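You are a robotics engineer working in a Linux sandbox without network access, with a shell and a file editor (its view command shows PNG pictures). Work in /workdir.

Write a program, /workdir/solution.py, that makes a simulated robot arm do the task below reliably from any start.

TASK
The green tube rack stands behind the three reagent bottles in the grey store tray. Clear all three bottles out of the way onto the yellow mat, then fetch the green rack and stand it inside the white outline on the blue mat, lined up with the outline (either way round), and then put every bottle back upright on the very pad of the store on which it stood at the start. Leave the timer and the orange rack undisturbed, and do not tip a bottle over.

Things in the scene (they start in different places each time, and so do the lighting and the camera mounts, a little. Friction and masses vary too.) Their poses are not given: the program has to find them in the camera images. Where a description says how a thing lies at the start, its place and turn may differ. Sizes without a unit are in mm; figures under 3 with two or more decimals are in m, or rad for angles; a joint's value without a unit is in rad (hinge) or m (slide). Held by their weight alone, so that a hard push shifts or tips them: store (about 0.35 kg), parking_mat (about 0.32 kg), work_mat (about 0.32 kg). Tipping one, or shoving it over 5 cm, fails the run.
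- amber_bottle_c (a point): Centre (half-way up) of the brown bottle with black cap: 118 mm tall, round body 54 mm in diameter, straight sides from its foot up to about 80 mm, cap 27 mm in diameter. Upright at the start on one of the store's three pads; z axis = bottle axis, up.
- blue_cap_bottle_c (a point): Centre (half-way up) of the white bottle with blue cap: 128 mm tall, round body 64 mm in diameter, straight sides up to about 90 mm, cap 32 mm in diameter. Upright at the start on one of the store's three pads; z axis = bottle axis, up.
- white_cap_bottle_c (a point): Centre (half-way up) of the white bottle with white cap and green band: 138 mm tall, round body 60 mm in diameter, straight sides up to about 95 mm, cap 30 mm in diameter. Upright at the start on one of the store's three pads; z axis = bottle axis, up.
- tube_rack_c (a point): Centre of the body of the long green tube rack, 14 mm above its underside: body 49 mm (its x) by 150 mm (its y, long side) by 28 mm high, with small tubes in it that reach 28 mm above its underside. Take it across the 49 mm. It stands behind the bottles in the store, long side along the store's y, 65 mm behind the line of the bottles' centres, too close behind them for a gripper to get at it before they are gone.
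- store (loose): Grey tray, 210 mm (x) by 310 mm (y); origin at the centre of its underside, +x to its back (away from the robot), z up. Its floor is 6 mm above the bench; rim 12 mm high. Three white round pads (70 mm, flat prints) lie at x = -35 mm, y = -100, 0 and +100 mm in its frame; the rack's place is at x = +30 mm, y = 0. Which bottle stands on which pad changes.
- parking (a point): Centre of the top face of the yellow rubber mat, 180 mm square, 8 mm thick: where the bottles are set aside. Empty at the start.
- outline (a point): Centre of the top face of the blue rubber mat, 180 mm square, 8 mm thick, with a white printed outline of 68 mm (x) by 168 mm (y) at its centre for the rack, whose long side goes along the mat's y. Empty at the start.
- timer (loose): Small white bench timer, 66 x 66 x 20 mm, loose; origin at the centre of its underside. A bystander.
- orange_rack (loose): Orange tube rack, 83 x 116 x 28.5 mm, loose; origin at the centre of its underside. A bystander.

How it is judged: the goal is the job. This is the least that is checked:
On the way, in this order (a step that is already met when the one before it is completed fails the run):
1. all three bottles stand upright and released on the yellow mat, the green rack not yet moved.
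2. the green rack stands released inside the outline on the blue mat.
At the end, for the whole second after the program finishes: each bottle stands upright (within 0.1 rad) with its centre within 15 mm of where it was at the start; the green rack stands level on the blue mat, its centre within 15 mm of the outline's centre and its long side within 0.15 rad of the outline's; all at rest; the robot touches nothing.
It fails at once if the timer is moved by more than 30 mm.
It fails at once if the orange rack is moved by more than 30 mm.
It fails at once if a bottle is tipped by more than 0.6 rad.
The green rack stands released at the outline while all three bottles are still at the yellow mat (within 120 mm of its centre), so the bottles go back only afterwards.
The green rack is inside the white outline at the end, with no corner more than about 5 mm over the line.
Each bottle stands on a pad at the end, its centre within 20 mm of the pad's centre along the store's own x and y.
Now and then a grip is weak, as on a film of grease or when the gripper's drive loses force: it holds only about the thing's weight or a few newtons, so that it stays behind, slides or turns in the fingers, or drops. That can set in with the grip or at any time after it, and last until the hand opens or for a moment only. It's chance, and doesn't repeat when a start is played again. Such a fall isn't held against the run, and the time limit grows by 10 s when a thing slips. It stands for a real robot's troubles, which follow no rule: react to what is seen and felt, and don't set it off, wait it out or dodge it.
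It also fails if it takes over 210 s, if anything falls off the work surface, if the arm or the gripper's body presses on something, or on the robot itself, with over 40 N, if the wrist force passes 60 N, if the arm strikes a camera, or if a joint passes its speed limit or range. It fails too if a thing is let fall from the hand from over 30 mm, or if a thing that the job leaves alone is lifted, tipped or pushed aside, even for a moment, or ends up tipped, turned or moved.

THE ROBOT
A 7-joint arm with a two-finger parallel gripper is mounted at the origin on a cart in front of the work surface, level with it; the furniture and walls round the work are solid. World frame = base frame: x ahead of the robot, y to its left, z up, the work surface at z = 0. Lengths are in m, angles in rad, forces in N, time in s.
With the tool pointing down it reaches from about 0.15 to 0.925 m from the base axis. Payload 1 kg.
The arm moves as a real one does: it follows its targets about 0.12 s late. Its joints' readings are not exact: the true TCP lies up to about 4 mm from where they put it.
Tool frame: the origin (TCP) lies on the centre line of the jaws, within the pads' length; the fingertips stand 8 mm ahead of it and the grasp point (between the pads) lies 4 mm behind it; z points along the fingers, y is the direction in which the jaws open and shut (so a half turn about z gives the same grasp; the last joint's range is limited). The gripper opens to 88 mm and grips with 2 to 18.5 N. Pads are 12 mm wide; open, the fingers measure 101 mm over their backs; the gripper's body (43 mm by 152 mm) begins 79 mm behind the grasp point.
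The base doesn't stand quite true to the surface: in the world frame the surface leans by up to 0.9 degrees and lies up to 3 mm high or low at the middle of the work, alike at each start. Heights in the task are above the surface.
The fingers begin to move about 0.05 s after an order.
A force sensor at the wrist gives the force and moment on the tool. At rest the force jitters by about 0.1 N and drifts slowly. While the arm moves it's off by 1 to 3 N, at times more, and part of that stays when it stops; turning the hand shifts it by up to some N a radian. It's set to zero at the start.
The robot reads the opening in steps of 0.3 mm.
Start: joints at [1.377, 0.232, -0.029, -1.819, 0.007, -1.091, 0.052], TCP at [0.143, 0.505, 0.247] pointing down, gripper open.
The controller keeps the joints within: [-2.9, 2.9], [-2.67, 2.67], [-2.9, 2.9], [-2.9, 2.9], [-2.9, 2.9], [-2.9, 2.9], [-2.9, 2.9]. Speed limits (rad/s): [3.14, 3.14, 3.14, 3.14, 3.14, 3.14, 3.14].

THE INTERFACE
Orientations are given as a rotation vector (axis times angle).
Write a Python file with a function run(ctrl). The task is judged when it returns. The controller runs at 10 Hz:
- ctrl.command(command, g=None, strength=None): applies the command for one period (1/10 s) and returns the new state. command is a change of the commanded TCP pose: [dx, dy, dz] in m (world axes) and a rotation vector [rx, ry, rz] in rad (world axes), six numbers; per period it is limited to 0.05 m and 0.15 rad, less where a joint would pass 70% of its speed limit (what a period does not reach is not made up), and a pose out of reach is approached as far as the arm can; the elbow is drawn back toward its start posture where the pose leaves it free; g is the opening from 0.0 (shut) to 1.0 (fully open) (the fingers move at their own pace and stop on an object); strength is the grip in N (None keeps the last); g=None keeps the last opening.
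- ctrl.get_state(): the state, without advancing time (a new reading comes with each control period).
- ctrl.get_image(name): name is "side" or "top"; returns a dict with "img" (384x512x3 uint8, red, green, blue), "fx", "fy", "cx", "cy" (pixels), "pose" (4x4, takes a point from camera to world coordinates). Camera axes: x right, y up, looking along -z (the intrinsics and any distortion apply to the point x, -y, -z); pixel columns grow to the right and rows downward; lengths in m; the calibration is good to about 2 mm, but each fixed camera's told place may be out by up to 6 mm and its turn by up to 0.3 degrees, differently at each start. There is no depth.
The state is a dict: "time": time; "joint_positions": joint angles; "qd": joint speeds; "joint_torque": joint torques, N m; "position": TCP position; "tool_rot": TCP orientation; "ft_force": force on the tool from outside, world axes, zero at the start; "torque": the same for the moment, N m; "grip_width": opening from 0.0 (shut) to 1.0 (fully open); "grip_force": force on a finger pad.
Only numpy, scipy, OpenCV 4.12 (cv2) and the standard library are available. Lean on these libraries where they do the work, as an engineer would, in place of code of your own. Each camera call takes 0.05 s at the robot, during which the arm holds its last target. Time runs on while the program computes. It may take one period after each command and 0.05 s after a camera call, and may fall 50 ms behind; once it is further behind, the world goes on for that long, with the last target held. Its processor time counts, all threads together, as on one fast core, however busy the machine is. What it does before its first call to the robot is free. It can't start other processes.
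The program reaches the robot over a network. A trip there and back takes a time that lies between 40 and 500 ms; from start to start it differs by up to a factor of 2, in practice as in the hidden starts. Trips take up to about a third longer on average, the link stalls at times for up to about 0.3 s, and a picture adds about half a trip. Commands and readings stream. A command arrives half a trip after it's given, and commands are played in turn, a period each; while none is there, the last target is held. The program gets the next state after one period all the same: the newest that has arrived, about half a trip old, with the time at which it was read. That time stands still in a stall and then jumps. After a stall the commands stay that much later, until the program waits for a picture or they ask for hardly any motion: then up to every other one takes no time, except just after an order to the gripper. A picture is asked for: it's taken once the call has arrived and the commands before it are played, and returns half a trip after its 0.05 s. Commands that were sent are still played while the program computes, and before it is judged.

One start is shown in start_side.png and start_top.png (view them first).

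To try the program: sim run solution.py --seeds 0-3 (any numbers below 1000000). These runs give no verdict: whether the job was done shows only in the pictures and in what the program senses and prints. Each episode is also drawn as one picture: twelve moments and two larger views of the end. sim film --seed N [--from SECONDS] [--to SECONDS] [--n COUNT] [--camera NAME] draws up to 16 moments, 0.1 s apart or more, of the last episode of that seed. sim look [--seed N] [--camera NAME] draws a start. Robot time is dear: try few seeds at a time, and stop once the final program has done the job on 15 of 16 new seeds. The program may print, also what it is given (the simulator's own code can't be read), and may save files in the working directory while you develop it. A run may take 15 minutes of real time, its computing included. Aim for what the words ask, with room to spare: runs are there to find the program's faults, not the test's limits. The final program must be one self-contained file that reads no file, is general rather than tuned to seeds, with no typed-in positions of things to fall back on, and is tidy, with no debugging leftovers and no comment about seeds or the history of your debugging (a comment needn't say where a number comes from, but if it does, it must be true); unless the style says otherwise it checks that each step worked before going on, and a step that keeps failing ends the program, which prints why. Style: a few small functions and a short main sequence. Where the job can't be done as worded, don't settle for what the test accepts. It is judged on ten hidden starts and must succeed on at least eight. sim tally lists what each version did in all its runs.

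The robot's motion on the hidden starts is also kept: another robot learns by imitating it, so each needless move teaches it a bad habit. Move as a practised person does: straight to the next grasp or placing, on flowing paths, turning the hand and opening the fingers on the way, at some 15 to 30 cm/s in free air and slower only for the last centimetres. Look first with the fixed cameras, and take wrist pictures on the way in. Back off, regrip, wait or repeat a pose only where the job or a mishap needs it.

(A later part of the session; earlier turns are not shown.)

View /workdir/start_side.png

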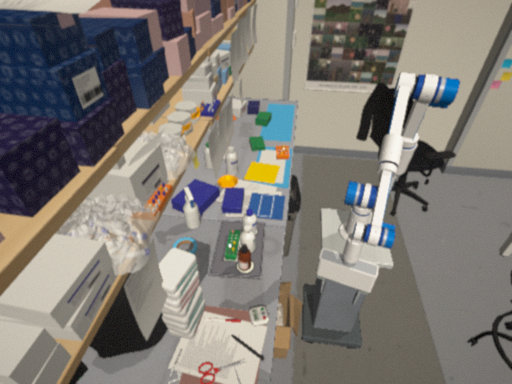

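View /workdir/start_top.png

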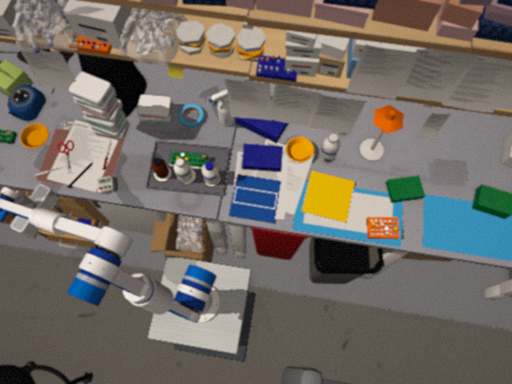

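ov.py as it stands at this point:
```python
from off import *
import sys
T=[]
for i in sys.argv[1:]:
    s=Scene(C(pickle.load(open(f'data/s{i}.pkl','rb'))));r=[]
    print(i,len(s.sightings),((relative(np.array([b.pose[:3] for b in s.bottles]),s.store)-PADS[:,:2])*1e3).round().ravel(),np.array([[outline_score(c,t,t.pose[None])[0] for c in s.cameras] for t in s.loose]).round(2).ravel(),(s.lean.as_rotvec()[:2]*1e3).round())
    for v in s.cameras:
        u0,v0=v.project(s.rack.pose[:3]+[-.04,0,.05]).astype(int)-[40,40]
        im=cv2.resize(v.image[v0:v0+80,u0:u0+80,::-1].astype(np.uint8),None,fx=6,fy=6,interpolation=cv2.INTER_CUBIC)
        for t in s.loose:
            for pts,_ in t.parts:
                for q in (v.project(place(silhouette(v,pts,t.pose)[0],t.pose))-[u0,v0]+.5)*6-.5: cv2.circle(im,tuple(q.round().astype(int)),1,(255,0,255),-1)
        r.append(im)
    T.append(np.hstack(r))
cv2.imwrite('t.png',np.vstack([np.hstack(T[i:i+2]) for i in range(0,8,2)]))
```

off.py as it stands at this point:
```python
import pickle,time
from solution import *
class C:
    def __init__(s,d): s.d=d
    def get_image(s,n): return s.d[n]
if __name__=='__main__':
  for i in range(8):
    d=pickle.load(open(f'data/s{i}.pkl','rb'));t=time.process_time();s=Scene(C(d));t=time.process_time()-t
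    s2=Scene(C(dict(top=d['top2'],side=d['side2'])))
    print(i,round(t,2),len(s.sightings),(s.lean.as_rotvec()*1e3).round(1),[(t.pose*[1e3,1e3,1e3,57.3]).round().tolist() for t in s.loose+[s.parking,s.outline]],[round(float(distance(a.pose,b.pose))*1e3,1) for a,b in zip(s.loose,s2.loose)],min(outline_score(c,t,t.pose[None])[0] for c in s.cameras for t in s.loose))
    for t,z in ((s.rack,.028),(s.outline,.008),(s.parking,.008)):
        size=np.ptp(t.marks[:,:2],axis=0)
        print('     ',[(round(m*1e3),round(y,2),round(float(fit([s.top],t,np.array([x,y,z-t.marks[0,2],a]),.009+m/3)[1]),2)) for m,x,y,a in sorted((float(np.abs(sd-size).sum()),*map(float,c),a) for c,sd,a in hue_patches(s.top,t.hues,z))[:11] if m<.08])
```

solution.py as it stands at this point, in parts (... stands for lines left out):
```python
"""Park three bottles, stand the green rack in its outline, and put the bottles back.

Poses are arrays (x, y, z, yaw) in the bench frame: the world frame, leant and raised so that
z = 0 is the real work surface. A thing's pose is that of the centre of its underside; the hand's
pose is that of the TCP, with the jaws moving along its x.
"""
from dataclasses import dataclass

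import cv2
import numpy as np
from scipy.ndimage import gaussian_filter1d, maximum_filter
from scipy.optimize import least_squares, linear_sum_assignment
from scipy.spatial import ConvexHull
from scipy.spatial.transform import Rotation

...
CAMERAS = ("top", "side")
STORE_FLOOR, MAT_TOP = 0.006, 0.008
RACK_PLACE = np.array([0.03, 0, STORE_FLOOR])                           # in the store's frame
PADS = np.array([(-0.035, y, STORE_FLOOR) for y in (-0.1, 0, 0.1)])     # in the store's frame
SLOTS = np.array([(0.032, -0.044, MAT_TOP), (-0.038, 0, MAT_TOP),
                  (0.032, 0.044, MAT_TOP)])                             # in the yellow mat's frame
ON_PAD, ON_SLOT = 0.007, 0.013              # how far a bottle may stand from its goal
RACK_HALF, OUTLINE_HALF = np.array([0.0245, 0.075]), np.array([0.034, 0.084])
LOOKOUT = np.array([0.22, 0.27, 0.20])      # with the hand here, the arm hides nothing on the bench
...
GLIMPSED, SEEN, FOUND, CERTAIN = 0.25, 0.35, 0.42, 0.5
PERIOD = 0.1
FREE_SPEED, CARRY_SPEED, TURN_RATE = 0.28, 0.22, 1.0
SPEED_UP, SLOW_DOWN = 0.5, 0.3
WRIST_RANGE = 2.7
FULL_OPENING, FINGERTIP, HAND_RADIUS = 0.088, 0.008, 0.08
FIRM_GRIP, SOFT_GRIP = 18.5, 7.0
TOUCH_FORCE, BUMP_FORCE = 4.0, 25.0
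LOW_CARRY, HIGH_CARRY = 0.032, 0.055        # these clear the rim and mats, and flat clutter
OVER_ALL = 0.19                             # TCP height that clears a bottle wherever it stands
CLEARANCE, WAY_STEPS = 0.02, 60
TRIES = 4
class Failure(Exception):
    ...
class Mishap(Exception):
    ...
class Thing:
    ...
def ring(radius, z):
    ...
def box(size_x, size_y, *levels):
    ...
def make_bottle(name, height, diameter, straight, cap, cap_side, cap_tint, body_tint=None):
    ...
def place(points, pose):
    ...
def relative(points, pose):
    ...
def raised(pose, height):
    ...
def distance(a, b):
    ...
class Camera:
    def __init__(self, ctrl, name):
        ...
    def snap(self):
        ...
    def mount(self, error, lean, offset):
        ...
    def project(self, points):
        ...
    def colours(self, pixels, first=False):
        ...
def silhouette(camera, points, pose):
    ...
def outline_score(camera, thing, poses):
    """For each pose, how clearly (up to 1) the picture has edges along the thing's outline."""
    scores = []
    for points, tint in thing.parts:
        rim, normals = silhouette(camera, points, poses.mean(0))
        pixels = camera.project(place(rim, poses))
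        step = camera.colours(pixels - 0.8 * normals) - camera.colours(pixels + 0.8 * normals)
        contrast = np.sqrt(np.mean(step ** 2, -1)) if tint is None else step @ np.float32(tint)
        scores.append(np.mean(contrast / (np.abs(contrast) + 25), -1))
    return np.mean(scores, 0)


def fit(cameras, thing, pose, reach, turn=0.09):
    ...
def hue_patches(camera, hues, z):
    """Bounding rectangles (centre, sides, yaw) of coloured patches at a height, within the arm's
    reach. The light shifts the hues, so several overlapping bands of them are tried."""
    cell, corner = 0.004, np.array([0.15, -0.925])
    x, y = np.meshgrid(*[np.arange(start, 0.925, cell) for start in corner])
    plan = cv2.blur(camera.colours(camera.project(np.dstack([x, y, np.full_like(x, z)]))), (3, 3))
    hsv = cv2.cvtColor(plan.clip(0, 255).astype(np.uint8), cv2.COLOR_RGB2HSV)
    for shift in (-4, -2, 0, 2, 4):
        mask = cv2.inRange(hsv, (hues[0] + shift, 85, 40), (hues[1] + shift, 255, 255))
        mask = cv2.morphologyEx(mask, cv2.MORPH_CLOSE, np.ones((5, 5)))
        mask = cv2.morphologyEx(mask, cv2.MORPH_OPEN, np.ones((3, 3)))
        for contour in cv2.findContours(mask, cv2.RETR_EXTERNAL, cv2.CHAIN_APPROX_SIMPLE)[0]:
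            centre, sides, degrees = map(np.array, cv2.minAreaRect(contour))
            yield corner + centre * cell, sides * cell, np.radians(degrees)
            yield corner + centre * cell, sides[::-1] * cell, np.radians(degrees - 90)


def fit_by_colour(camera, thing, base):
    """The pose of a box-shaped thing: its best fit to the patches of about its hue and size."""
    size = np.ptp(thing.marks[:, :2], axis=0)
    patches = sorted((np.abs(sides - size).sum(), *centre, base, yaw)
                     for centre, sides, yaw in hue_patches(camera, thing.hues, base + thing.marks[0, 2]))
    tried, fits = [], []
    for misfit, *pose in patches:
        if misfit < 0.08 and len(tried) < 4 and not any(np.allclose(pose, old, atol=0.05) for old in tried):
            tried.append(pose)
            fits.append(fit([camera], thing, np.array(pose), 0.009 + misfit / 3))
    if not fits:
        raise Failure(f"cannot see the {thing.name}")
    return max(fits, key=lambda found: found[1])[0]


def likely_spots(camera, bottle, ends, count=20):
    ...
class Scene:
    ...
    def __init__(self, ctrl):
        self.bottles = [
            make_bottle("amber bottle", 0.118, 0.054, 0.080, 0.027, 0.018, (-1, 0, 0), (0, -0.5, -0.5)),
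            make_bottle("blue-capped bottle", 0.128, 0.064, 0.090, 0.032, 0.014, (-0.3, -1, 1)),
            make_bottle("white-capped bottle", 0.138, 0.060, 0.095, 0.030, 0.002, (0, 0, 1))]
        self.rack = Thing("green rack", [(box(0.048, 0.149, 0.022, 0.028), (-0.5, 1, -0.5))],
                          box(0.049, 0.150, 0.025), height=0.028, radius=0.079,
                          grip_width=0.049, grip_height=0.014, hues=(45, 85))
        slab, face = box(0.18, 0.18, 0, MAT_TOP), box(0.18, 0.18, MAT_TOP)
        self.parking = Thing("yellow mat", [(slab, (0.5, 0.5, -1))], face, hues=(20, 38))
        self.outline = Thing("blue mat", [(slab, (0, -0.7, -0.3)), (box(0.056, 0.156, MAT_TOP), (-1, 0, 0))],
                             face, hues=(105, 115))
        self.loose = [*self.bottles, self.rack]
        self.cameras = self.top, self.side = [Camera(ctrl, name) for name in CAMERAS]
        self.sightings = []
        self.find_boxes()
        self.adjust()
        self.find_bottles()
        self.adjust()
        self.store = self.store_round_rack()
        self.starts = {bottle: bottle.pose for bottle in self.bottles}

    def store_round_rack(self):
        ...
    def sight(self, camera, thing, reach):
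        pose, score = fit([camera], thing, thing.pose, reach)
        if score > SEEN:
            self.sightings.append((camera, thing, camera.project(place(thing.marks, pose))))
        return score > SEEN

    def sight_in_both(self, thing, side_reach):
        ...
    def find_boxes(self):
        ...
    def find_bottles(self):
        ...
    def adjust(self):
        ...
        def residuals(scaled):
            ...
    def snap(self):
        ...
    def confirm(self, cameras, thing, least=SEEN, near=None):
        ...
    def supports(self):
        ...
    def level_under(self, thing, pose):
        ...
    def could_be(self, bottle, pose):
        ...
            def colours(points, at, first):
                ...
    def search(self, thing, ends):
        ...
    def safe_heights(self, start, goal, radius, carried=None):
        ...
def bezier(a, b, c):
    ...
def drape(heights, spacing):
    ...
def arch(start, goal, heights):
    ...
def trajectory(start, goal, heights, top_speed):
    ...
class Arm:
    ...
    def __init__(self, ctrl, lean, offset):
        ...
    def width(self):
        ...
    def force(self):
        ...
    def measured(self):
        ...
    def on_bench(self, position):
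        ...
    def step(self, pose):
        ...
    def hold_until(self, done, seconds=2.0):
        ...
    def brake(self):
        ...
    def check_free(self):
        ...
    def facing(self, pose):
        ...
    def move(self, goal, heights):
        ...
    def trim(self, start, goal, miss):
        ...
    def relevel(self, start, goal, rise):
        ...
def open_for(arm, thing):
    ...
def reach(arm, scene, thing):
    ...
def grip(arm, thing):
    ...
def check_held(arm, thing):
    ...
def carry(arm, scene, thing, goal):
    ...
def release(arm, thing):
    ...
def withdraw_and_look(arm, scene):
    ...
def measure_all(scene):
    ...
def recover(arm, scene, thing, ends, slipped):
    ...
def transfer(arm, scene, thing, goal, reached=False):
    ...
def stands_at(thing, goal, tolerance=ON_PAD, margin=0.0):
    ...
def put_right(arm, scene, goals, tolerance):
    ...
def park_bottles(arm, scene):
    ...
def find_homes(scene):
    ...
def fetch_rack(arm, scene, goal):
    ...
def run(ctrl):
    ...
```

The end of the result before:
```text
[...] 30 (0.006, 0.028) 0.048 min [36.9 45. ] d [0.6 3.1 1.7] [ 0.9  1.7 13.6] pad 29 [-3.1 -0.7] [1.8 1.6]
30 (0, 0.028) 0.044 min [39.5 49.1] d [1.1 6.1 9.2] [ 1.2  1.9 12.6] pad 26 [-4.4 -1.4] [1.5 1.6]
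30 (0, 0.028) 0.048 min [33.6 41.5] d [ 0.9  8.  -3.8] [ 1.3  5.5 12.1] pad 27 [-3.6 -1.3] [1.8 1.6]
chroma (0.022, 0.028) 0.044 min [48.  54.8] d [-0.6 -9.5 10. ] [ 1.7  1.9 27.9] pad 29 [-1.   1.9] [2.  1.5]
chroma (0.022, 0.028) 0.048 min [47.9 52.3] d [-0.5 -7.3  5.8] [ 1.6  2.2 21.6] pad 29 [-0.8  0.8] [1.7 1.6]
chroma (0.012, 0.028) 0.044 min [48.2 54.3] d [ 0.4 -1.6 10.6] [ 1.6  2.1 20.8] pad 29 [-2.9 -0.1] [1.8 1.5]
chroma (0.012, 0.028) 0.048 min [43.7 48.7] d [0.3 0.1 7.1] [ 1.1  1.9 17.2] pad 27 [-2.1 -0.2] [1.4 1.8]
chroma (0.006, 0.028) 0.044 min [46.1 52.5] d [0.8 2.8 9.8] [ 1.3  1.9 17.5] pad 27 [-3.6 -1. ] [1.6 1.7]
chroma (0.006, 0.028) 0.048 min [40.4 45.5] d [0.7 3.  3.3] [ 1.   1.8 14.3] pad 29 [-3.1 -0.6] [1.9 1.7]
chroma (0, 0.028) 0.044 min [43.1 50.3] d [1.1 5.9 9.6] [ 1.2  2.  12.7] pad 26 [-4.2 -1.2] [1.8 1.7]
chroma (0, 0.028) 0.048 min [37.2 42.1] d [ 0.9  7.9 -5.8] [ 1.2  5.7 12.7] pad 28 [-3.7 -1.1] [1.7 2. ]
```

```bash
cd /workdir; python3 - <<'E'
s=open('solution.py').read()
def rep(a,b):
    global s
    assert s.count(a)==1,a
    s=s.replace(a,b)
rep('''        step = camera.colours(pixels - 0.8 * normals) - camera.colours(pixels + 0.8 * normals)
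''','''        inside, outside = camera.colours(pixels - 0.8 * normals), camera.colours(pixels + 0.8 * normals)
        if tint is not None and abs(sum(tint)) < 0.01:      # a pure hue: ratios are the same in shade
            step = 120 * np.log((inside.clip(0) + 30) / (outside.clip(0) + 30))
        else:
            step = inside - outside
''')
rep("0.022, 0.028)","0.014, 0.028)");rep("(-0.3, -1, 1)","(-0.1, -0.9, 1)")
rep("    for shift in (-4, -2, 0, 2, 4):","    for shift, bridge in product((-4, -2, 0, 2, 4), (5, 11)):")
rep("cv2.MORPH_CLOSE, np.ones((5, 5))","cv2.MORPH_CLOSE, np.ones((bridge, bridge))")
rep("The light shifts the hues, so several overlapping bands of them are tried.","The light shifts hues and a bottle may cut a patch in two, so several masks are tried.")
rep("from dataclasses import dataclass\n","from dataclasses import dataclass\nfrom itertools import product\n")
rep("    return max(fits, key=lambda found: found[1])[0]","    best, _ = max(fits, key=lambda found: found[1])\n    return fit([camera], thing, best, 0.012)[0]")
rep('''        if score > SEEN:
            self.sightings.append((camera, thing, camera.project(place(thing.marks, pose))))
        return score > SEEN''','''        if score > GLIMPSED:
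            self.sightings.append((camera, thing, camera.project(place(thing.marks, pose))))
        return score > SEEN''')
open('solution.py','w').write(s)
E
python3 ov.py 0 1 2 3 4 5 6 7; python3 ov.py 106 110 111 116 117 123 125 108; python3 off.py | cut -c1-260 | head -12; cat solution.py
```

View /workdir/t.png

```text
0 12 [ -8.   6.  -0.  -0. -16.  -5.] [0.58 0.66 0.65 0.56 0.6  0.49 0.51 0.56] [-12.   0.]
1 12 [ -2.  -1.  -5. -14.  -0.   1.] [0.51 0.51 0.56 0.6  0.62 0.61 0.56 0.63] [-8.  1.]
2 12 [-6. 14. -3. -2. -3. -2.] [0.49 0.59 0.6  0.65 0.66 0.48 0.58 0.62] [-7. -1.]
3 12 [ -2.  -1.  -8.  -9. -11.  -6.] [0.56 0.53 0.57 0.6  0.66 0.61 0.58 0.63] [-19.   1.]
4 12 [ 0. -0. -6. 10. -1. -3.] [0.55 0.49 0.6  0.48 0.64 0.64 0.62 0.49] [-6.  0.]
5 12 [-22.   4.  -2.   0.  -2.  -1.] [0.6  0.65 0.64 0.59 0.59 0.68 0.61 0.49] [-8.  1.]
6 12 [-17.   9.  -2.   1.  -9. -13.] [0.47 0.53 0.53 0.65 0.59 0.54 0.64 0.61] [-12.  -1.]
7 12 [ -3.   2.  -2.   0.  -9. -11.] [0.53 0.5  0.59 0.63 0.65 0.67 0.58 0.64] [-11.   1.]
106 12 [-4. -0. -2. -1. -0. -1.] [0.53 0.49 0.65 0.53 0.5  0.54 0.51 0.57] [-13.   3.]
110 12 [-10.  11.  -1.   5.  -6. -15.] [0.5  0.67 0.63 0.57 0.58 0.47 0.41 0.53] [-20.   2.]
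111 12 [-15.   7.  -4.  -3. -12.  -5.] [0.48 0.42 0.65 0.59 0.56 0.62 0.67 0.59] [-11.   0.]
116 12 [-15.   8.  -2.   1.  -1.  -1.] [0.62 0.67 0.59 0.53 0.64 0.58 0.51 0.6 ] [-12.   1.]
117 12 [-2. -0. -3.  4. -1. -2.] [0.59 0.57 0.65 0.51 0.58 0.5  0.47 0.54] [-7.  1.]
123 12 [-3. -2. -1. -2. -6. -5.] [0.45 0.49 0.6  0.55 0.59 0.58 0.56 0.5 ] [-8. -1.]
125 12 [-16.  17. -10.   8.  -2.  -1.] [0.46 0.52 0.52 0.61 0.65 0.52 0.61 0.63] [-12.  -0.]
108 12 [-12.  13.  -2.  -0.  -3.  -2.] [0.51 0.59 0.54 0.63 0.64 0.5  0.51 0.59] [-9.  1.]
0 0.82 12 [-11.5   0.    0. ] [[461.0, 279.0, 6.0, 0.0], [464.0, 182.0, 6.0, 0.0], [443.0, 91.0, 6.0, 0.0], [529.0, 174.0, 6.0, -8.0], [442.0, -400.0, 0.0, 1.0], [420.0, -133.0, 0.0, 3.0]] [0.3, 0.2, 0.4, 0.3] 0.48826647
      [(8, 0.17, 0.52), (8, 0.17, 0.52), (8, 0.17, 0.52), (8, 0.17, 0.52), (8, 0.17, 0.52), (8, 0.17, 0.52), (8, 0.17, 0.52), (8, 0.17, 0.52), (8, 0.17, 0.52), (8, 0.17, 0.52), (57, -0.7, 0.35)]
      [(9, -0.13, 0.33), (9, -0.13, 0.33), (9, -0.13, 0.33), (9, -0.13, 0.33), (9, -0.13, 0.33), (9, -0.13, 0.33), (9, -0.13, 0.33), (9, -0.13, 0.33), (9, -0.13, 0.33), (9, -0.13, 0.71), (9, -0.13, 0.71)]
      [(3, -0.4, 0.81), (3, -0.4, 0.81), (3, -0.4, 0.81), (3, -0.4, 0.81), (3, -0.4, 0.81), (3, -0.4, 0.81), (3, -0.4, 0.81), (3, -0.4, 0.81), (4, -0.4, 0.81), (4, -0.4, 0.81), (4, -0.4, 0.81)]
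1 0.7 12 [-8.2  1.4  0. ] [[448.0, 137.0, 6.0, -0.0], [425.0, 338.0, 6.0, 0.0], [434.0, 224.0, 6.0, 0.0], [502.0, 246.0, 6.0, 7.0], [426.0, -190.0, 0.0, 3.0], [447.0, -443.0, 0.0, 7.0]] [0.3, 0.3, 0.8, 0.3] 0.50501907
      [(10, 0.24, 0.56), (10, 0.24, 0.56), (10, 0.24, 0.56), (10, 0.24, 0.56), (11, 0.24, 0.56), (11, 0.24, 0.56), (11, 0.24, 0.56), (11, 0.24, 0.56), (11, 0.24, 0.56), (11, 0.24, 0.56), (60, -0.7, 0.32)]
      [(5, -0.44, 0.31), (5, -0.44, 0.31), (5, -0.44, 0.68), (5, -0.44, 0.68), (7, -0.44, 0.31), (7, -0.44, 0.31), (7, -0.44, 0.68), (7, -0.44, 0.68), (9, -0.44, 0.31), (9, -0.44, 0.31), (9, -0.44, 0.68)]
      [(11, -0.19, 0.79), (11, -0.19, 0.79), (11, -0.19, 0.79), (11, -0.19, 0.79), (11, -0.19, 0.79), (11, -0.19, 0.79), (13, -0.19, 0.79), (13, -0.19, 0.79), (13, -0.19, 0.79), (13, -0.19, 0.79), (13, -0.19, 0.79)]
2 0.84 12 [-7.  -1.4  0. ] [[449.0, 214.0, 6.0, 0.0], [456.0, 314.0, 6.0, 0.0], [440.0, 130.0, 6.0, -0.0], [517.0, 211.0, 6.0, -4.0], [437.0, -124.0, 0.0, -3.0], [500.0, -460.0, 0.0, -5.0]] [0.8, 0.5, 0.6, 0.4] 0.4813221
      [(5, 0.21, 0.58), (5, 0.21, 0.58), (5, 0.21, 0.58), (5, 0.21, 0.58), (5, 0.21, 0.58), (5, 0.21, 0.58), (5, 0.21, 0.58), (5, 0.21, 0.58), (5, 0.21, 0.58), (5, 0.21, 0.58), (55, -0.7, 0.34)]
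      [(5, -0.46, 0.74), (5, -0.46, 0.74), (5, -0.46, 0.37), (5, -0.46, 0.37), (6, -0.46, 0.74), (6, -0.46, 0.74), (6, -0.46, 0.37), (6, -0.46, 0.37), (8, -0.46, 0.74), (8, -0.46, 0.74), (8, -0.46, 0.74)]
      [(6, -0.12, 0.79), (6, -0.12, 0.79), (6, -0.12, 0.79), (6, -0.12, 0.79), (8, -0.12, 0.79), (8, -0.12, 0.79), (8, -0.12, 0.79), (8, -0.12, 0.79), (11, -0.12, 0.79), (11, -0.12, 0.79), (11, -0.12, 0.79)]
"""Park three bottles, stand the green rack in its outline, and put the bottles back.

Poses are arrays (x, y, z, yaw) in the bench frame: the world frame, leant and raised so that
z = 0 is the real work surface. A thing's pose is that of the centre of its underside; the hand's
pose is that of the TCP, with the jaws moving along its x.
"""
from dataclasses import dataclass
from itertools import product

import cv2
import numpy as np
from scipy.ndimage import gaussian_filter1d, maximum_filter
from scipy.optimize import least_squares, linear_sum_assignment
from scipy.spatial import ConvexHull
from scipy.spatial.transform import Rotation

cv2.setNumThreads(1)

CAMERAS = ("top", "side")
STORE_FLOOR, MAT_TOP = 0.006, 0.008
RACK_PLACE = np.array([0.03, 0, STORE_FLOOR])                           # in the store's frame
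PADS = np.array([(-0.035, y, STORE_FLOOR) for y in (-0.1, 0, 0.1)])     # in the store's frame
SLOTS = np.array([(0.032, -0.044, MAT_TOP), (-0.038, 0, MAT_TOP),
                  (0.032, 0.044, MAT_TOP)])                             # in the yellow mat's frame
ON_PAD, ON_SLOT = 0.007, 0.013              # how far a bottle may stand from its goal
RACK_HALF, OUTLINE_HALF = np.array([0.0245, 0.075]), np.array([0.034, 0.084])
LOOKOUT = np.array([0.22, 0.27, 0.20])      # with the hand here, the arm hides nothing on the bench

# Least outline scores for a thing that is: half hidden where it was put; in view where it was put;
# searched for with both cameras; taken on one camera's word after a slip.
GLIMPSED, SEEN, FOUND, CERTAIN = 0.25, 0.35, 0.42, 0.5

PERIOD = 0.1
FREE_SPEED, CARRY_SPEED, TURN_RATE = 0.28, 0.22, 1.0
SPEED_UP, SLOW_DOWN = 0.5, 0.3
WRIST_RANGE = 2.7
FULL_OPENING, FINGERTIP, HAND_RADIUS = 0.088, 0.008, 0.08
FIRM_GRIP, SOFT_GRIP = 18.5, 7.0
TOUCH_FORCE, BUMP_FORCE = 4.0, 25.0
LOW_CARRY, HIGH_CARRY = 0.032, 0.055        # these clear the rim and mats, and flat clutter
OVER_ALL = 0.19                             # TCP height that clears a bottle wherever it stands
CLEARANCE, WAY_STEPS = 0.02, 60
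TRIES = 4


class Failure(Exception):
    """The job cannot go on."""


class Mishap(Exception):
    """A step went wrong, and can be tried again after a new look."""


# ---------------------------------------------------------------- shapes

@dataclass(eq=False)
class Thing:
    name: str
    parts: list             # (points of a convex part, RGB weights in which it outshines its surround)
    marks: np.ndarray       # points whose pixels sum up one sighting
    height: float = 0.0
    radius: float = 0.0
    grip_width: float = 0.0
    grip_height: float = 0.0
    is_round: bool = False
    hues: tuple = ()        # OpenCV's hue range, for the things that are found by colour
    pose: np.ndarray = None


def ring(radius, z):
    angle = np.linspace(0, 2 * np.pi, 32, endpoint=False)
    return np.c_[radius * np.cos(angle), radius * np.sin(angle), np.full(32, z)]


def box(size_x, size_y, *levels):
    return np.array([(x * size_x / 2, y * size_y / 2, z) for z in levels for x in (-1, 1) for y in (-1, 1)])


def make_bottle(name, height, diameter, straight, cap, cap_side, cap_tint, body_tint=None):
    """A bottle, held by its cap so that it hangs upright. No tint means any contrast counts."""
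    lid = np.vstack([ring(cap / 2, height), ring(cap / 2, height - cap_side)])
    shoulder = [ring(diameter / 2 * np.cos(a), straight + 0.02 * np.sin(a)) for a in np.linspace(0, 1.2, 6)]
    body = np.vstack([ring(diameter / 2, 0), *shoulder])
    return Thing(name, [(lid, cap_tint), (body, body_tint)], np.array([(0, 0, height - 0.01)]),
                 height, diameter / 2, grip_width=cap, grip_height=height - 0.009, is_round=True)


def place(points, pose):
    """Points given in a pose's own frame, in the bench frame; takes a stack of poses too."""
    pose = np.asarray(pose)[..., None, :]
    cos, sin = np.cos(pose[..., 3]), np.sin(pose[..., 3])
    x, y, z = np.atleast_2d(points).T
    return np.stack(np.broadcast_arrays(cos * x - sin * y, sin * x + cos * y, z), -1) + pose[..., :3]


def relative(points, pose):
    """The x and y of bench points in a pose's own frame."""
    return place(points - pose[:3], (0, 0, 0, -pose[3]))[:, :2]


def raised(pose, height):
    return pose + (0, 0, height, 0)


def distance(a, b):
    return np.linalg.norm(a[:2] - b[:2])


# ---------------------------------------------------------------- seeing

class Camera:
    def __init__(self, ctrl, name):
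        self.ctrl, self.name = ctrl, name
        shot = self.snap()
        self.first_image = self.image
        self.focal = np.array([-shot["fx"], shot["fy"]])
        self.centre = np.array([shot["cx"], shot["cy"]])
        self.told = np.array(shot["pose"])
        self.axes, self.origin = self.told[:3, :3], self.told[:3, 3]

    def snap(self):
        shot = self.ctrl.get_image(self.name)
        self.image = shot["img"].astype(np.float32)
        return shot

    def mount(self, error, lean, offset):
        """Put the camera in the bench frame, given the error (shift, turn) of its told pose."""
        self.axes = (lean.inv() * Rotation.from_rotvec(error[3:])).as_matrix() @ self.told[:3, :3]
        self.origin = lean.inv().apply(self.told[:3, 3] + error[:3] - offset)

    def project(self, points):
        local = (points - self.origin) @ self.axes
        return self.centre + self.focal * local[..., :2] / local[..., 2:]

    def colours(self, pixels, first=False):
        image = self.first_image if first else self.image
        return cv2.remap(image, pixels.astype(np.float32), None, cv2.INTER_CUBIC)


def silhouette(camera, points, pose):
    """Evenly spaced points on a convex part's outline, and their outward normals in the picture."""
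    pixels = camera.project(place(points, pose))
    hull = cv2.convexHull(pixels.astype(np.float32), returnPoints=False).ravel()
    hull = np.r_[hull, hull[0]]
    edges = np.diff(pixels[hull], axis=0)
    lengths = np.linalg.norm(edges, axis=1)
    along = np.r_[0, np.cumsum(lengths)]
    count = int(np.clip(along[-1], 24, 100))
    at = (np.arange(count) + 0.5) * along[-1] / count
    normals = (edges[:, ::-1] * (1, -1) / lengths[:, None])[np.searchsorted(along, at) - 1]
    return np.stack([np.interp(at, along, axis) for axis in points[hull].T], 1), normals


def outline_score(camera, thing, poses):
    """For each pose, how clearly (up to 1) the picture has edges along the thing's outline."""
    scores = []
    for points, tint in thing.parts:
        rim, normals = silhouette(camera, points, poses.mean(0))
        pixels = camera.project(place(rim, poses))
        inside, outside = camera.colours(pixels - 0.8 * normals), camera.colours(pixels + 0.8 * normals)
        if tint is not None and abs(sum(tint)) < 0.01:      # a pure hue: ratios are the same in shade
            step = 120 * np.log((inside.clip(0) + 30) / (outside.clip(0) + 30))
        else:
            step = inside - outside
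        contrast = np.sqrt(np.mean(step ** 2, -1)) if tint is None else step @ np.float32(tint)
        scores.append(np.mean(contrast / (np.abs(contrast) + 25), -1))
    return np.mean(scores, 0)


def fit(cameras, thing, pose, reach, turn=0.09):
    """The best pose near a guess, and its score, by a coarse-to-fine search."""
    step = np.array([0.003, 0.003, 0.003, 0.03])
    count = np.round(np.array([reach, reach, 0, 0 if thing.is_round else turn]) / step)
    for _ in range(3):
        grid = np.meshgrid(*[np.arange(-n, n + 1) for n in count])
        poses = pose + np.stack(grid, -1).reshape(-1, 4) * step
        scores = np.mean([outline_score(camera, thing, poses) for camera in cameras], 0)
        pose = poses[scores.argmax()]
        step, count = step / 3, 2 * (count > 0)
    return pose, scores.max()


def hue_patches(camera, hues, z):
    """Bounding rectangles (centre, sides, yaw) of coloured patches at a height, within the arm's
    reach. The light shifts hues and a bottle may cut a patch in two, so several masks are tried."""
    cell, corner = 0.004, np.array([0.15, -0.925])
    x, y = np.meshgrid(*[np.arange(start, 0.925, cell) for start in corner])
    plan = cv2.blur(camera.colours(camera.project(np.dstack([x, y, np.full_like(x, z)]))), (3, 3))
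    hsv = cv2.cvtColor(plan.clip(0, 255).astype(np.uint8), cv2.COLOR_RGB2HSV)
    for shift, bridge in product((-4, -2, 0, 2, 4), (5, 11)):
        mask = cv2.inRange(hsv, (hues[0] + shift, 85, 40), (hues[1] + shift, 255, 255))
        mask = cv2.morphologyEx(mask, cv2.MORPH_CLOSE, np.ones((bridge, bridge)))
        mask = cv2.morphologyEx(mask, cv2.MORPH_OPEN, np.ones((3, 3)))
        for contour in cv2.findContours(mask, cv2.RETR_EXTERNAL, cv2.CHAIN_APPROX_SIMPLE)[0]:
            centre, sides, degrees = map(np.array, cv2.minAreaRect(contour))
            yield corner + centre * cell, sides * cell, np.radians(degrees)
            yield corner + centre * cell, sides[::-1] * cell, np.radians(degrees - 90)


def fit_by_colour(camera, thing, base):
    """The pose of a box-shaped thing: its best fit to the patches of about its hue and size."""
    size = np.ptp(thing.marks[:, :2], axis=0)
    patches = sorted((np.abs(sides - size).sum(), *centre, base, yaw)
                     for centre, sides, yaw in hue_patches(camera, thing.hues, base + thing.marks[0, 2]))
    tried, fits = [], []
    for misfit, *pose in patches:
        if misfit < 0.08 and len(tried) < 4 and not any(np.allclose(pose, old, atol=0.05) for old in tried):
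            tried.append(pose)
            fits.append(fit([camera], thing, np.array(pose), 0.009 + misfit / 3))
    if not fits:
        raise Failure(f"cannot see the {thing.name}")
    best, _ = max(fits, key=lambda found: found[1])
    return fit([camera], thing, best, 0.012)[0]


def likely_spots(camera, bottle, ends, count=20):
    """The poses that look most like the bottle in the region round two places."""
    low, high = np.min(ends, 0)[:2] - 0.08, np.max(ends, 0)[:2] + 0.08
    x, y = np.meshgrid(*[np.arange(a, b, 0.004) for a, b in zip(low, high)])
    poses = np.dstack(np.broadcast_arrays(x, y, STORE_FLOOR, 0))
    strips = np.array_split(poses, len(poses) // 15)
    scores = np.concatenate([outline_score(camera, bottle, s.reshape(-1, 4)) for s in strips]).reshape(x.shape)
    peaks = scores == maximum_filter(scores, 7)
    return poses[peaks][np.argsort(-scores[peaks])[:count]]


class Scene:
    """Where the things are, as the two fixed cameras see them."""

    def __init__(self, ctrl):
        self.bottles = [
            make_bottle("amber bottle", 0.118, 0.054, 0.080, 0.027, 0.018, (-1, 0, 0), (0, -0.5, -0.5)),
            make_bottle("blue-capped bottle", 0.128, 0.064, 0.090, 0.032, 0.014, (-0.1, -0.9, 1)),
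            make_bottle("white-capped bottle", 0.138, 0.060, 0.095, 0.030, 0.002, (0, 0, 1))]
        self.rack = Thing("green rack", [(box(0.048, 0.149, 0.014, 0.028), (-0.5, 1, -0.5))],
                          box(0.049, 0.150, 0.025), height=0.028, radius=0.079,
                          grip_width=0.049, grip_height=0.014, hues=(45, 85))
        slab, face = box(0.18, 0.18, 0, MAT_TOP), box(0.18, 0.18, MAT_TOP)
< truncated lines 267-396 >
...     for thing in self.loose:
            if thing is carried:
                continue
            core, rounding = (0, thing.radius) if thing.is_round else (RACK_HALF, 0)
            gaps = np.linalg.norm((np.abs(relative(spots, thing.pose)) - core).clip(0), axis=1) - rounding - radius
            near = gaps < 0.012
            if carried:     # it stands free at both ends, so only what it comes closer to is in its way
                near &= gaps < max(min(gaps[0], gaps[-1]), -0.006)
            heights[near] = heights[near].clip(thing.pose[2] + thing.height + CLEARANCE)
        return heights


# ---------------------------------------------------------------- moving

def bezier(a, b, c):
    t = np.linspace(0, 1, 16)[:, None]
    return (1 - t) ** 2 * a + 2 * t * (1 - t) * b + t ** 2 * c


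def drape(heights, spacing):
    """The smoothed profile of a string pulled taut over the given heights."""
    blur = 0.015 / max(spacing, 0.001)
    steps = np.arange(len(heights))
    tops = np.c_[steps, maximum_filter(heights, 2 * round(1.5 * blur) + 1)]
    hull = np.sort(ConvexHull(np.vstack([tops, (0, -1), (steps[-1], -1)])).vertices)[:-2]
    return gaussian_filter1d(np.interp(steps, *tops[hull].T), blur)


def arch(start, goal, heights):
    """Points of a path that rises, crosses at the given heights and comes down, with rounded corners."""
    crossing = np.linspace(start[:3], goal[:3], len(heights))
    spacing = distance(crossing[0], crossing[1]) + 1e-9
    crossing[:, 2] = drape(np.maximum(crossing[:, 2], heights), spacing).clip(crossing[:, 2])
    corner = min(round(0.055 / spacing), len(crossing) // 2 - 1)
    up, over, middle = crossing[0], crossing[-1], crossing[corner:-corner]
    leave, enter = (top - (0, 0, min(0.035, 0.5 * (top[2] - end[2]))) for top, end in ((up, start), (over, goal)))
    return np.vstack([start[:3], bezier(leave, up, middle[0]), middle, bezier(middle[-1], over, enter), goal[:3]])


def trajectory(start, goal, heights, top_speed):
    """One pose for each period along the arch, easing in and out; the hand turns while it crosses."""
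    points = arch(start, goal, heights)
    crossed = np.linalg.norm(points[:, :2] - start[:2], axis=1) + np.linspace(0, 1e-6, len(points))
    path = np.c_[points, start[3] + (goal[3] - start[3]) * crossed / crossed[-1]]
    lengths = np.linalg.norm(np.diff(path, axis=0) * (1, 1, 1, top_speed / TURN_RATE), axis=1)
    along = np.r_[0, np.cumsum(lengths + 1e-9)]
    marks = np.linspace(0, along[-1], 500)
    mid = (marks[1:] + marks[:-1]) / 2
    speed = np.sqrt(2 * np.minimum(SPEED_UP * mid, SLOW_DOWN * (along[-1] - mid))).clip(max=top_speed)
    times = np.r_[0, np.cumsum(np.diff(marks) / speed)]
    at = np.interp(np.linspace(0, times[-1], int(times[-1] / PERIOD) + 2)[1:], times, marks)
    return np.stack([np.interp(at, along, axis) for axis in path.T], 1)


class Arm:
    """The hand, pointing down at the bench, steered by poses in the bench frame."""

    def __init__(self, ctrl, lean, offset):
        self.ctrl, self.lean, self.offset = ctrl, lean, offset
        self.state = ctrl.get_state()
        self.target = np.array(self.state["position"])
        self.rotation = Rotation.from_rotvec(self.state["tool_rot"])
        jaws = self.rotation.apply([0, 1, 0])
        self.pose = np.r_[lean.inv().apply(self.target - offset), np.arctan2(jaws[1], jaws[0])]
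        self.miss_at = lambda pose: np.zeros(3)
        self.stride = np.zeros(4)
        self.opening, self.strength = FULL_OPENING, FIRM_GRIP
        self.ordered = None

    @property
    def width(self):
        return self.state["grip_width"] * FULL_OPENING

    @property
    def force(self):
        return np.array(self.state["ft_force"])

    @property
    def measured(self):
        return np.r_[self.on_bench(self.state["position"]), self.pose[3]]

    def on_bench(self, position):
        return self.lean.inv().apply(position - self.offset) + self.miss_at(self.pose)

    def step(self, pose):
        target = self.lean.apply(pose[:3] - self.miss_at(pose)) + self.offset
        rotation = self.lean * Rotation.from_euler("xz", [np.pi, pose[3] + np.pi / 2])
        change = np.r_[target - self.target, (rotation * self.rotation.inv()).as_rotvec()]
        order = {"g": self.opening / FULL_OPENING, "strength": self.strength}
        self.state = self.ctrl.command(change, **({} if order == self.ordered else order))
        self.stride, self.ordered = pose - self.pose, order
        self.pose, self.target, self.rotation = pose, target, rotation

    def hold_until(self, done, seconds=2.0):
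        for _ in range(round(seconds / PERIOD)):
            self.step(self.pose)
            if done():
                return True
        return False

    def brake(self):
        """Run out a move that was broken off, without going any lower."""
        while np.linalg.norm(self.stride[:2]) > 0.006:
            self.step(self.pose + self.stride * (0.55, 0.55, 0, 0))

    def check_free(self):
        if np.linalg.norm(self.force) > BUMP_FORCE:
            self.step(self.measured)
            self.stride = np.zeros(4)
            raise Mishap("the hand ran into something")

    def facing(self, pose):
        """The same grasp, with the half turn that needs least turning within the last joint's range."""
        swing = np.arctan2(pose[1], pose[0]) - np.arctan2(self.pose[1], self.pose[0])
        turns = (pose[3] - self.pose[3]) % np.pi + np.pi * np.arange(-2, 2)
        turns = turns[np.abs(self.state["joint_positions"][-1] + swing - turns) < WRIST_RANGE]
        return np.r_[pose[:3], self.pose[3] + min(turns, key=abs)]

    def move(self, goal, heights):
        for pose in trajectory(self.pose, self.facing(goal), heights, FREE_SPEED):
            self.step(pose)
            self.check_free()

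    def trim(self, start, goal, miss):
        """Allow for the miss seen after carrying from start to goal. It builds up on the way, but
        the jaws centre what they hold, so along them some of it was there at the start."""
        way = (goal - start)[:2]
        jaws = np.array([np.cos(self.pose[3]), np.sin(self.pose[3]), 0])
        first = jaws * (miss @ jaws) / 2
        self.miss_at = lambda pose: first + (miss - first) * np.clip((pose - start)[:2] @ way / (way @ way), 0, 1)
        self.pose = np.r_[self.on_bench(self.target), self.pose[3]]

    def relevel(self, start, goal, rise):
        """Correct the bench's lean: a thing carried from start to goal touched down too high by rise."""
        way, middle = (goal - start)[:3], (goal + start)[:3] / 2
        if np.linalg.norm(way) > 0.2:
            slope = 0.7 * np.clip(rise, -0.005, 0.005) * way / (way @ way)
            lean = self.lean * Rotation.from_rotvec(np.cross(slope, (0, 0, 1)))
            self.lean, self.offset = lean, self.offset + self.lean.apply(middle) - lean.apply(middle)
            self.pose = np.r_[self.on_bench(self.target), self.pose[3]]


# ---------------------------------------------------------------- handling

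def open_for(arm, thing):
    arm.opening = min(FULL_OPENING, thing.grip_width + 0.036)


def reach(arm, scene, thing):
    open_for(arm, thing)
    heights = scene.safe_heights(arm.pose, thing.pose, HAND_RADIUS) + FINGERTIP
    arm.move(raised(thing.pose, thing.grip_height), heights)


def grip(arm, thing):
    arm.opening, arm.strength = 0.0, FIRM_GRIP
    arm.hold_until(lambda: arm.width < thing.grip_width - 0.006
                   or (arm.width < thing.grip_width + 0.001 and arm.state["grip_force"] > 0.5))
    if abs(arm.width - thing.grip_width) > 0.005:
        raise Mishap(f"the fingers shut to {arm.width * 1000:.0f} mm")


def check_held(arm, thing):
    if arm.width < thing.grip_width - 0.006:
        raise Mishap("it slipped out of the fingers")


def carry(arm, scene, thing, goal):
    """Take the held thing over and lower it until it is felt to stand. The grip is eased for the
    landing, so that a thing that has slid or turned is pushed back rather than pressed down."""
    heights = scene.safe_heights(thing.pose, goal, thing.radius, thing).clip(thing.pose[2] + CLEARANCE)
    end = arm.facing(raised(goal, thing.grip_height))
    loads = []
    for pose in trajectory(arm.pose, end, heights + thing.grip_height, CARRY_SPEED):
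        landing = distance(pose, end) < 0.002 and pose[2] < arm.pose[2]
        if landing and (pose[2] < end[2] + 0.015 or arm.force[2] > np.median(loads) + TOUCH_FORCE):
            arm.strength = SOFT_GRIP
        arm.step(pose)
        loads.append(arm.force[2])
        check_held(arm, thing)
        arm.check_free()
    while arm.force[2] < np.median(loads[-15:]) + TOUCH_FORCE:
        if arm.pose[2] < end[2] - 0.02:
            raise Failure(f"nothing is felt under the {thing.name}")
        arm.step(raised(arm.pose, -0.0005))
        check_held(arm, thing)
    rise = arm.measured[2] - end[2]
    arm.step(raised(end, rise + 0.001))     # take the pressure off, or the arm springs sideways as it lets go
    arm.relevel(thing.pose, goal, rise)


def release(arm, thing):
    open_for(arm, thing)
    if not arm.hold_until(lambda: arm.width > thing.grip_width + 0.002):
        raise Failure("the fingers do not open")


def withdraw_and_look(arm, scene):
    arm.move(np.r_[LOOKOUT, arm.pose[3]], np.full(WAY_STEPS, OVER_ALL))
    scene.snap()


def measure_all(scene):
    for thing in scene.loose:
        if not scene.confirm(scene.cameras, thing):
            scene.search(thing, [thing.pose])


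def recover(arm, scene, thing, ends, slipped):
    """Find a thing that got away. If it slipped near either end of its way, it may be in sight there."""
    open_for(arm, thing)
    arm.brake()
    nearby = [end for end in ends if distance(end, arm.pose) < 0.18]
    if slipped and nearby:
        scene.snap()
        if any(scene.confirm([camera], thing, CERTAIN, end) for end in nearby for camera in scene.cameras):
            return
    withdraw_and_look(arm, scene)
    scene.search(thing, ends)
    measure_all(scene)


def transfer(arm, scene, thing, goal, reached=False):
    """Pick a thing up and stand it at the goal, fetching it again if it gets away."""
    for attempt in range(TRIES):
        gripped = False
        try:
            if attempt or not reached:
                reach(arm, scene, thing)
            grip(arm, thing)
            gripped = True
            carry(arm, scene, thing, goal)
            release(arm, thing)
            thing.pose = goal
            return
        except Mishap as mishap:
            print(f"{arm.state['time']:.1f} s, {thing.name}: {mishap}")
            recover(arm, scene, thing, [thing.pose, goal], gripped)
            if stands_at(thing, goal):
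                return
    raise Failure(f"could not move the {thing.name} in {TRIES} tries")


def stands_at(thing, goal, tolerance=ON_PAD, margin=0.0):
    """A bottle is within the tolerance of its goal; the rack's corners are a margin inside the outline."""
    if thing.is_round:
        return distance(thing.pose, goal) < tolerance
    return np.all(np.abs(relative(place(thing.marks, thing.pose), goal)) < OUTLINE_HALF - margin)


def put_right(arm, scene, goals, tolerance):
    """Look from aside and move whatever is off its goal, until all is in place."""
    aims = dict(goals)
    for attempt in range(TRIES):
        withdraw_and_look(arm, scene)
        measure_all(scene)
        astray = [thing for thing, goal in goals.items() if not stands_at(thing, goal, tolerance)]
        if not astray:
            return
        if attempt == TRIES - 1:
            raise Failure(f"the {astray[0].name} will not stay in its place")
        for thing in astray:
            miss = (thing.pose - goals[thing])[:2]
            print(f"{thing.name}: {np.linalg.norm(miss) * 1000:.0f} mm off its place")
            if attempt:         # a miss that comes back is aimed off for
                aims[thing] = aims[thing] - np.r_[miss.clip(-0.006, 0.006), 0, 0]
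            transfer(arm, scene, thing, aims[thing])


# ---------------------------------------------------------------- the job

def park_bottles(arm, scene):
    """Nearest bottle to the farthest slot, so that none has to pass another. Ends with the hand at
    the rack, from where the top camera can check the mat. Returns the bottles in the order taken."""
    bottles = sorted(scene.bottles, key=lambda bottle: distance(bottle.pose, scene.parking.pose))
    slots = sorted(place(SLOTS, scene.parking.pose), key=lambda slot: -distance(slot, scene.rack.pose))
    goals = {bottle: np.r_[slot, bottle.pose[3]] for bottle, slot in zip(bottles, slots)}
    for bottle, goal in goals.items():
        transfer(arm, scene, bottle, goal)
    reach(arm, scene, scene.rack)
    scene.top.snap()
    if all(scene.confirm([scene.top], bottle) and stands_at(bottle, goals[bottle], ON_SLOT) for bottle in bottles):
        miss = np.median([bottle.pose - goals[bottle] for bottle in bottles], 0)
        arm.trim(scene.store, scene.parking.pose, miss[:3])
    else:
        put_right(arm, scene, goals, ON_SLOT)
        reach(arm, scene, scene.rack)
    return bottles


def find_homes(scene):
    """Where each bottle goes back: where it stands now, drawn a little toward the centre of its pad."""
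    homes = {}
    for bottle, pad in zip(scene.bottles, place(PADS, scene.store)):
        share = 0.006 / max(distance(pad, bottle.pose), 0.018)
        homes[bottle] = bottle.pose + share * np.r_[pad[:2] - bottle.pose[:2], 0, 0]
    return homes


def fetch_rack(arm, scene, goal):
    """Stand the rack in the outline, and check it by its ends while the open hand is still round it."""
    rack, aim = scene.rack, goal
    for attempt in range(TRIES):
        transfer(arm, scene, rack, aim, reached=attempt == 0)
        scene.top.snap()
        if not scene.confirm([scene.top], rack, GLIMPSED):
            withdraw_and_look(arm, scene)
            measure_all(scene)
        if stands_at(rack, goal, margin=0.001):
            return
        print(f"{rack.name}: {distance(rack.pose, goal) * 1000:.0f} mm off the outline's centre")
        across = np.clip(relative(rack.pose[:3], goal)[0, 0], -0.006, 0.006)
        aim = np.r_[place((-across, 0, 0), aim)[0], aim[3]]
    raise Failure("the green rack will not stay inside the outline")


def run(ctrl):
    try:
        scene = Scene(ctrl)
        arm = Arm(ctrl, scene.lean, scene.offset)
        homes = find_homes(scene)
        rack_goal = raised(scene.outline.pose, MAT_TOP)

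        parked = park_bottles(arm, scene)
        fetch_rack(arm, scene, rack_goal)
        for bottle in reversed(parked):
            transfer(arm, scene, bottle, homes[bottle])
        put_right(arm, scene, {scene.rack: rack_goal, **homes}, ON_PAD)
        print("Done: the rack is in its outline and the bottles are back on their pads.")
    except (Failure, Mishap) as reason:
        print(f"Stopped: {reason}.")
```

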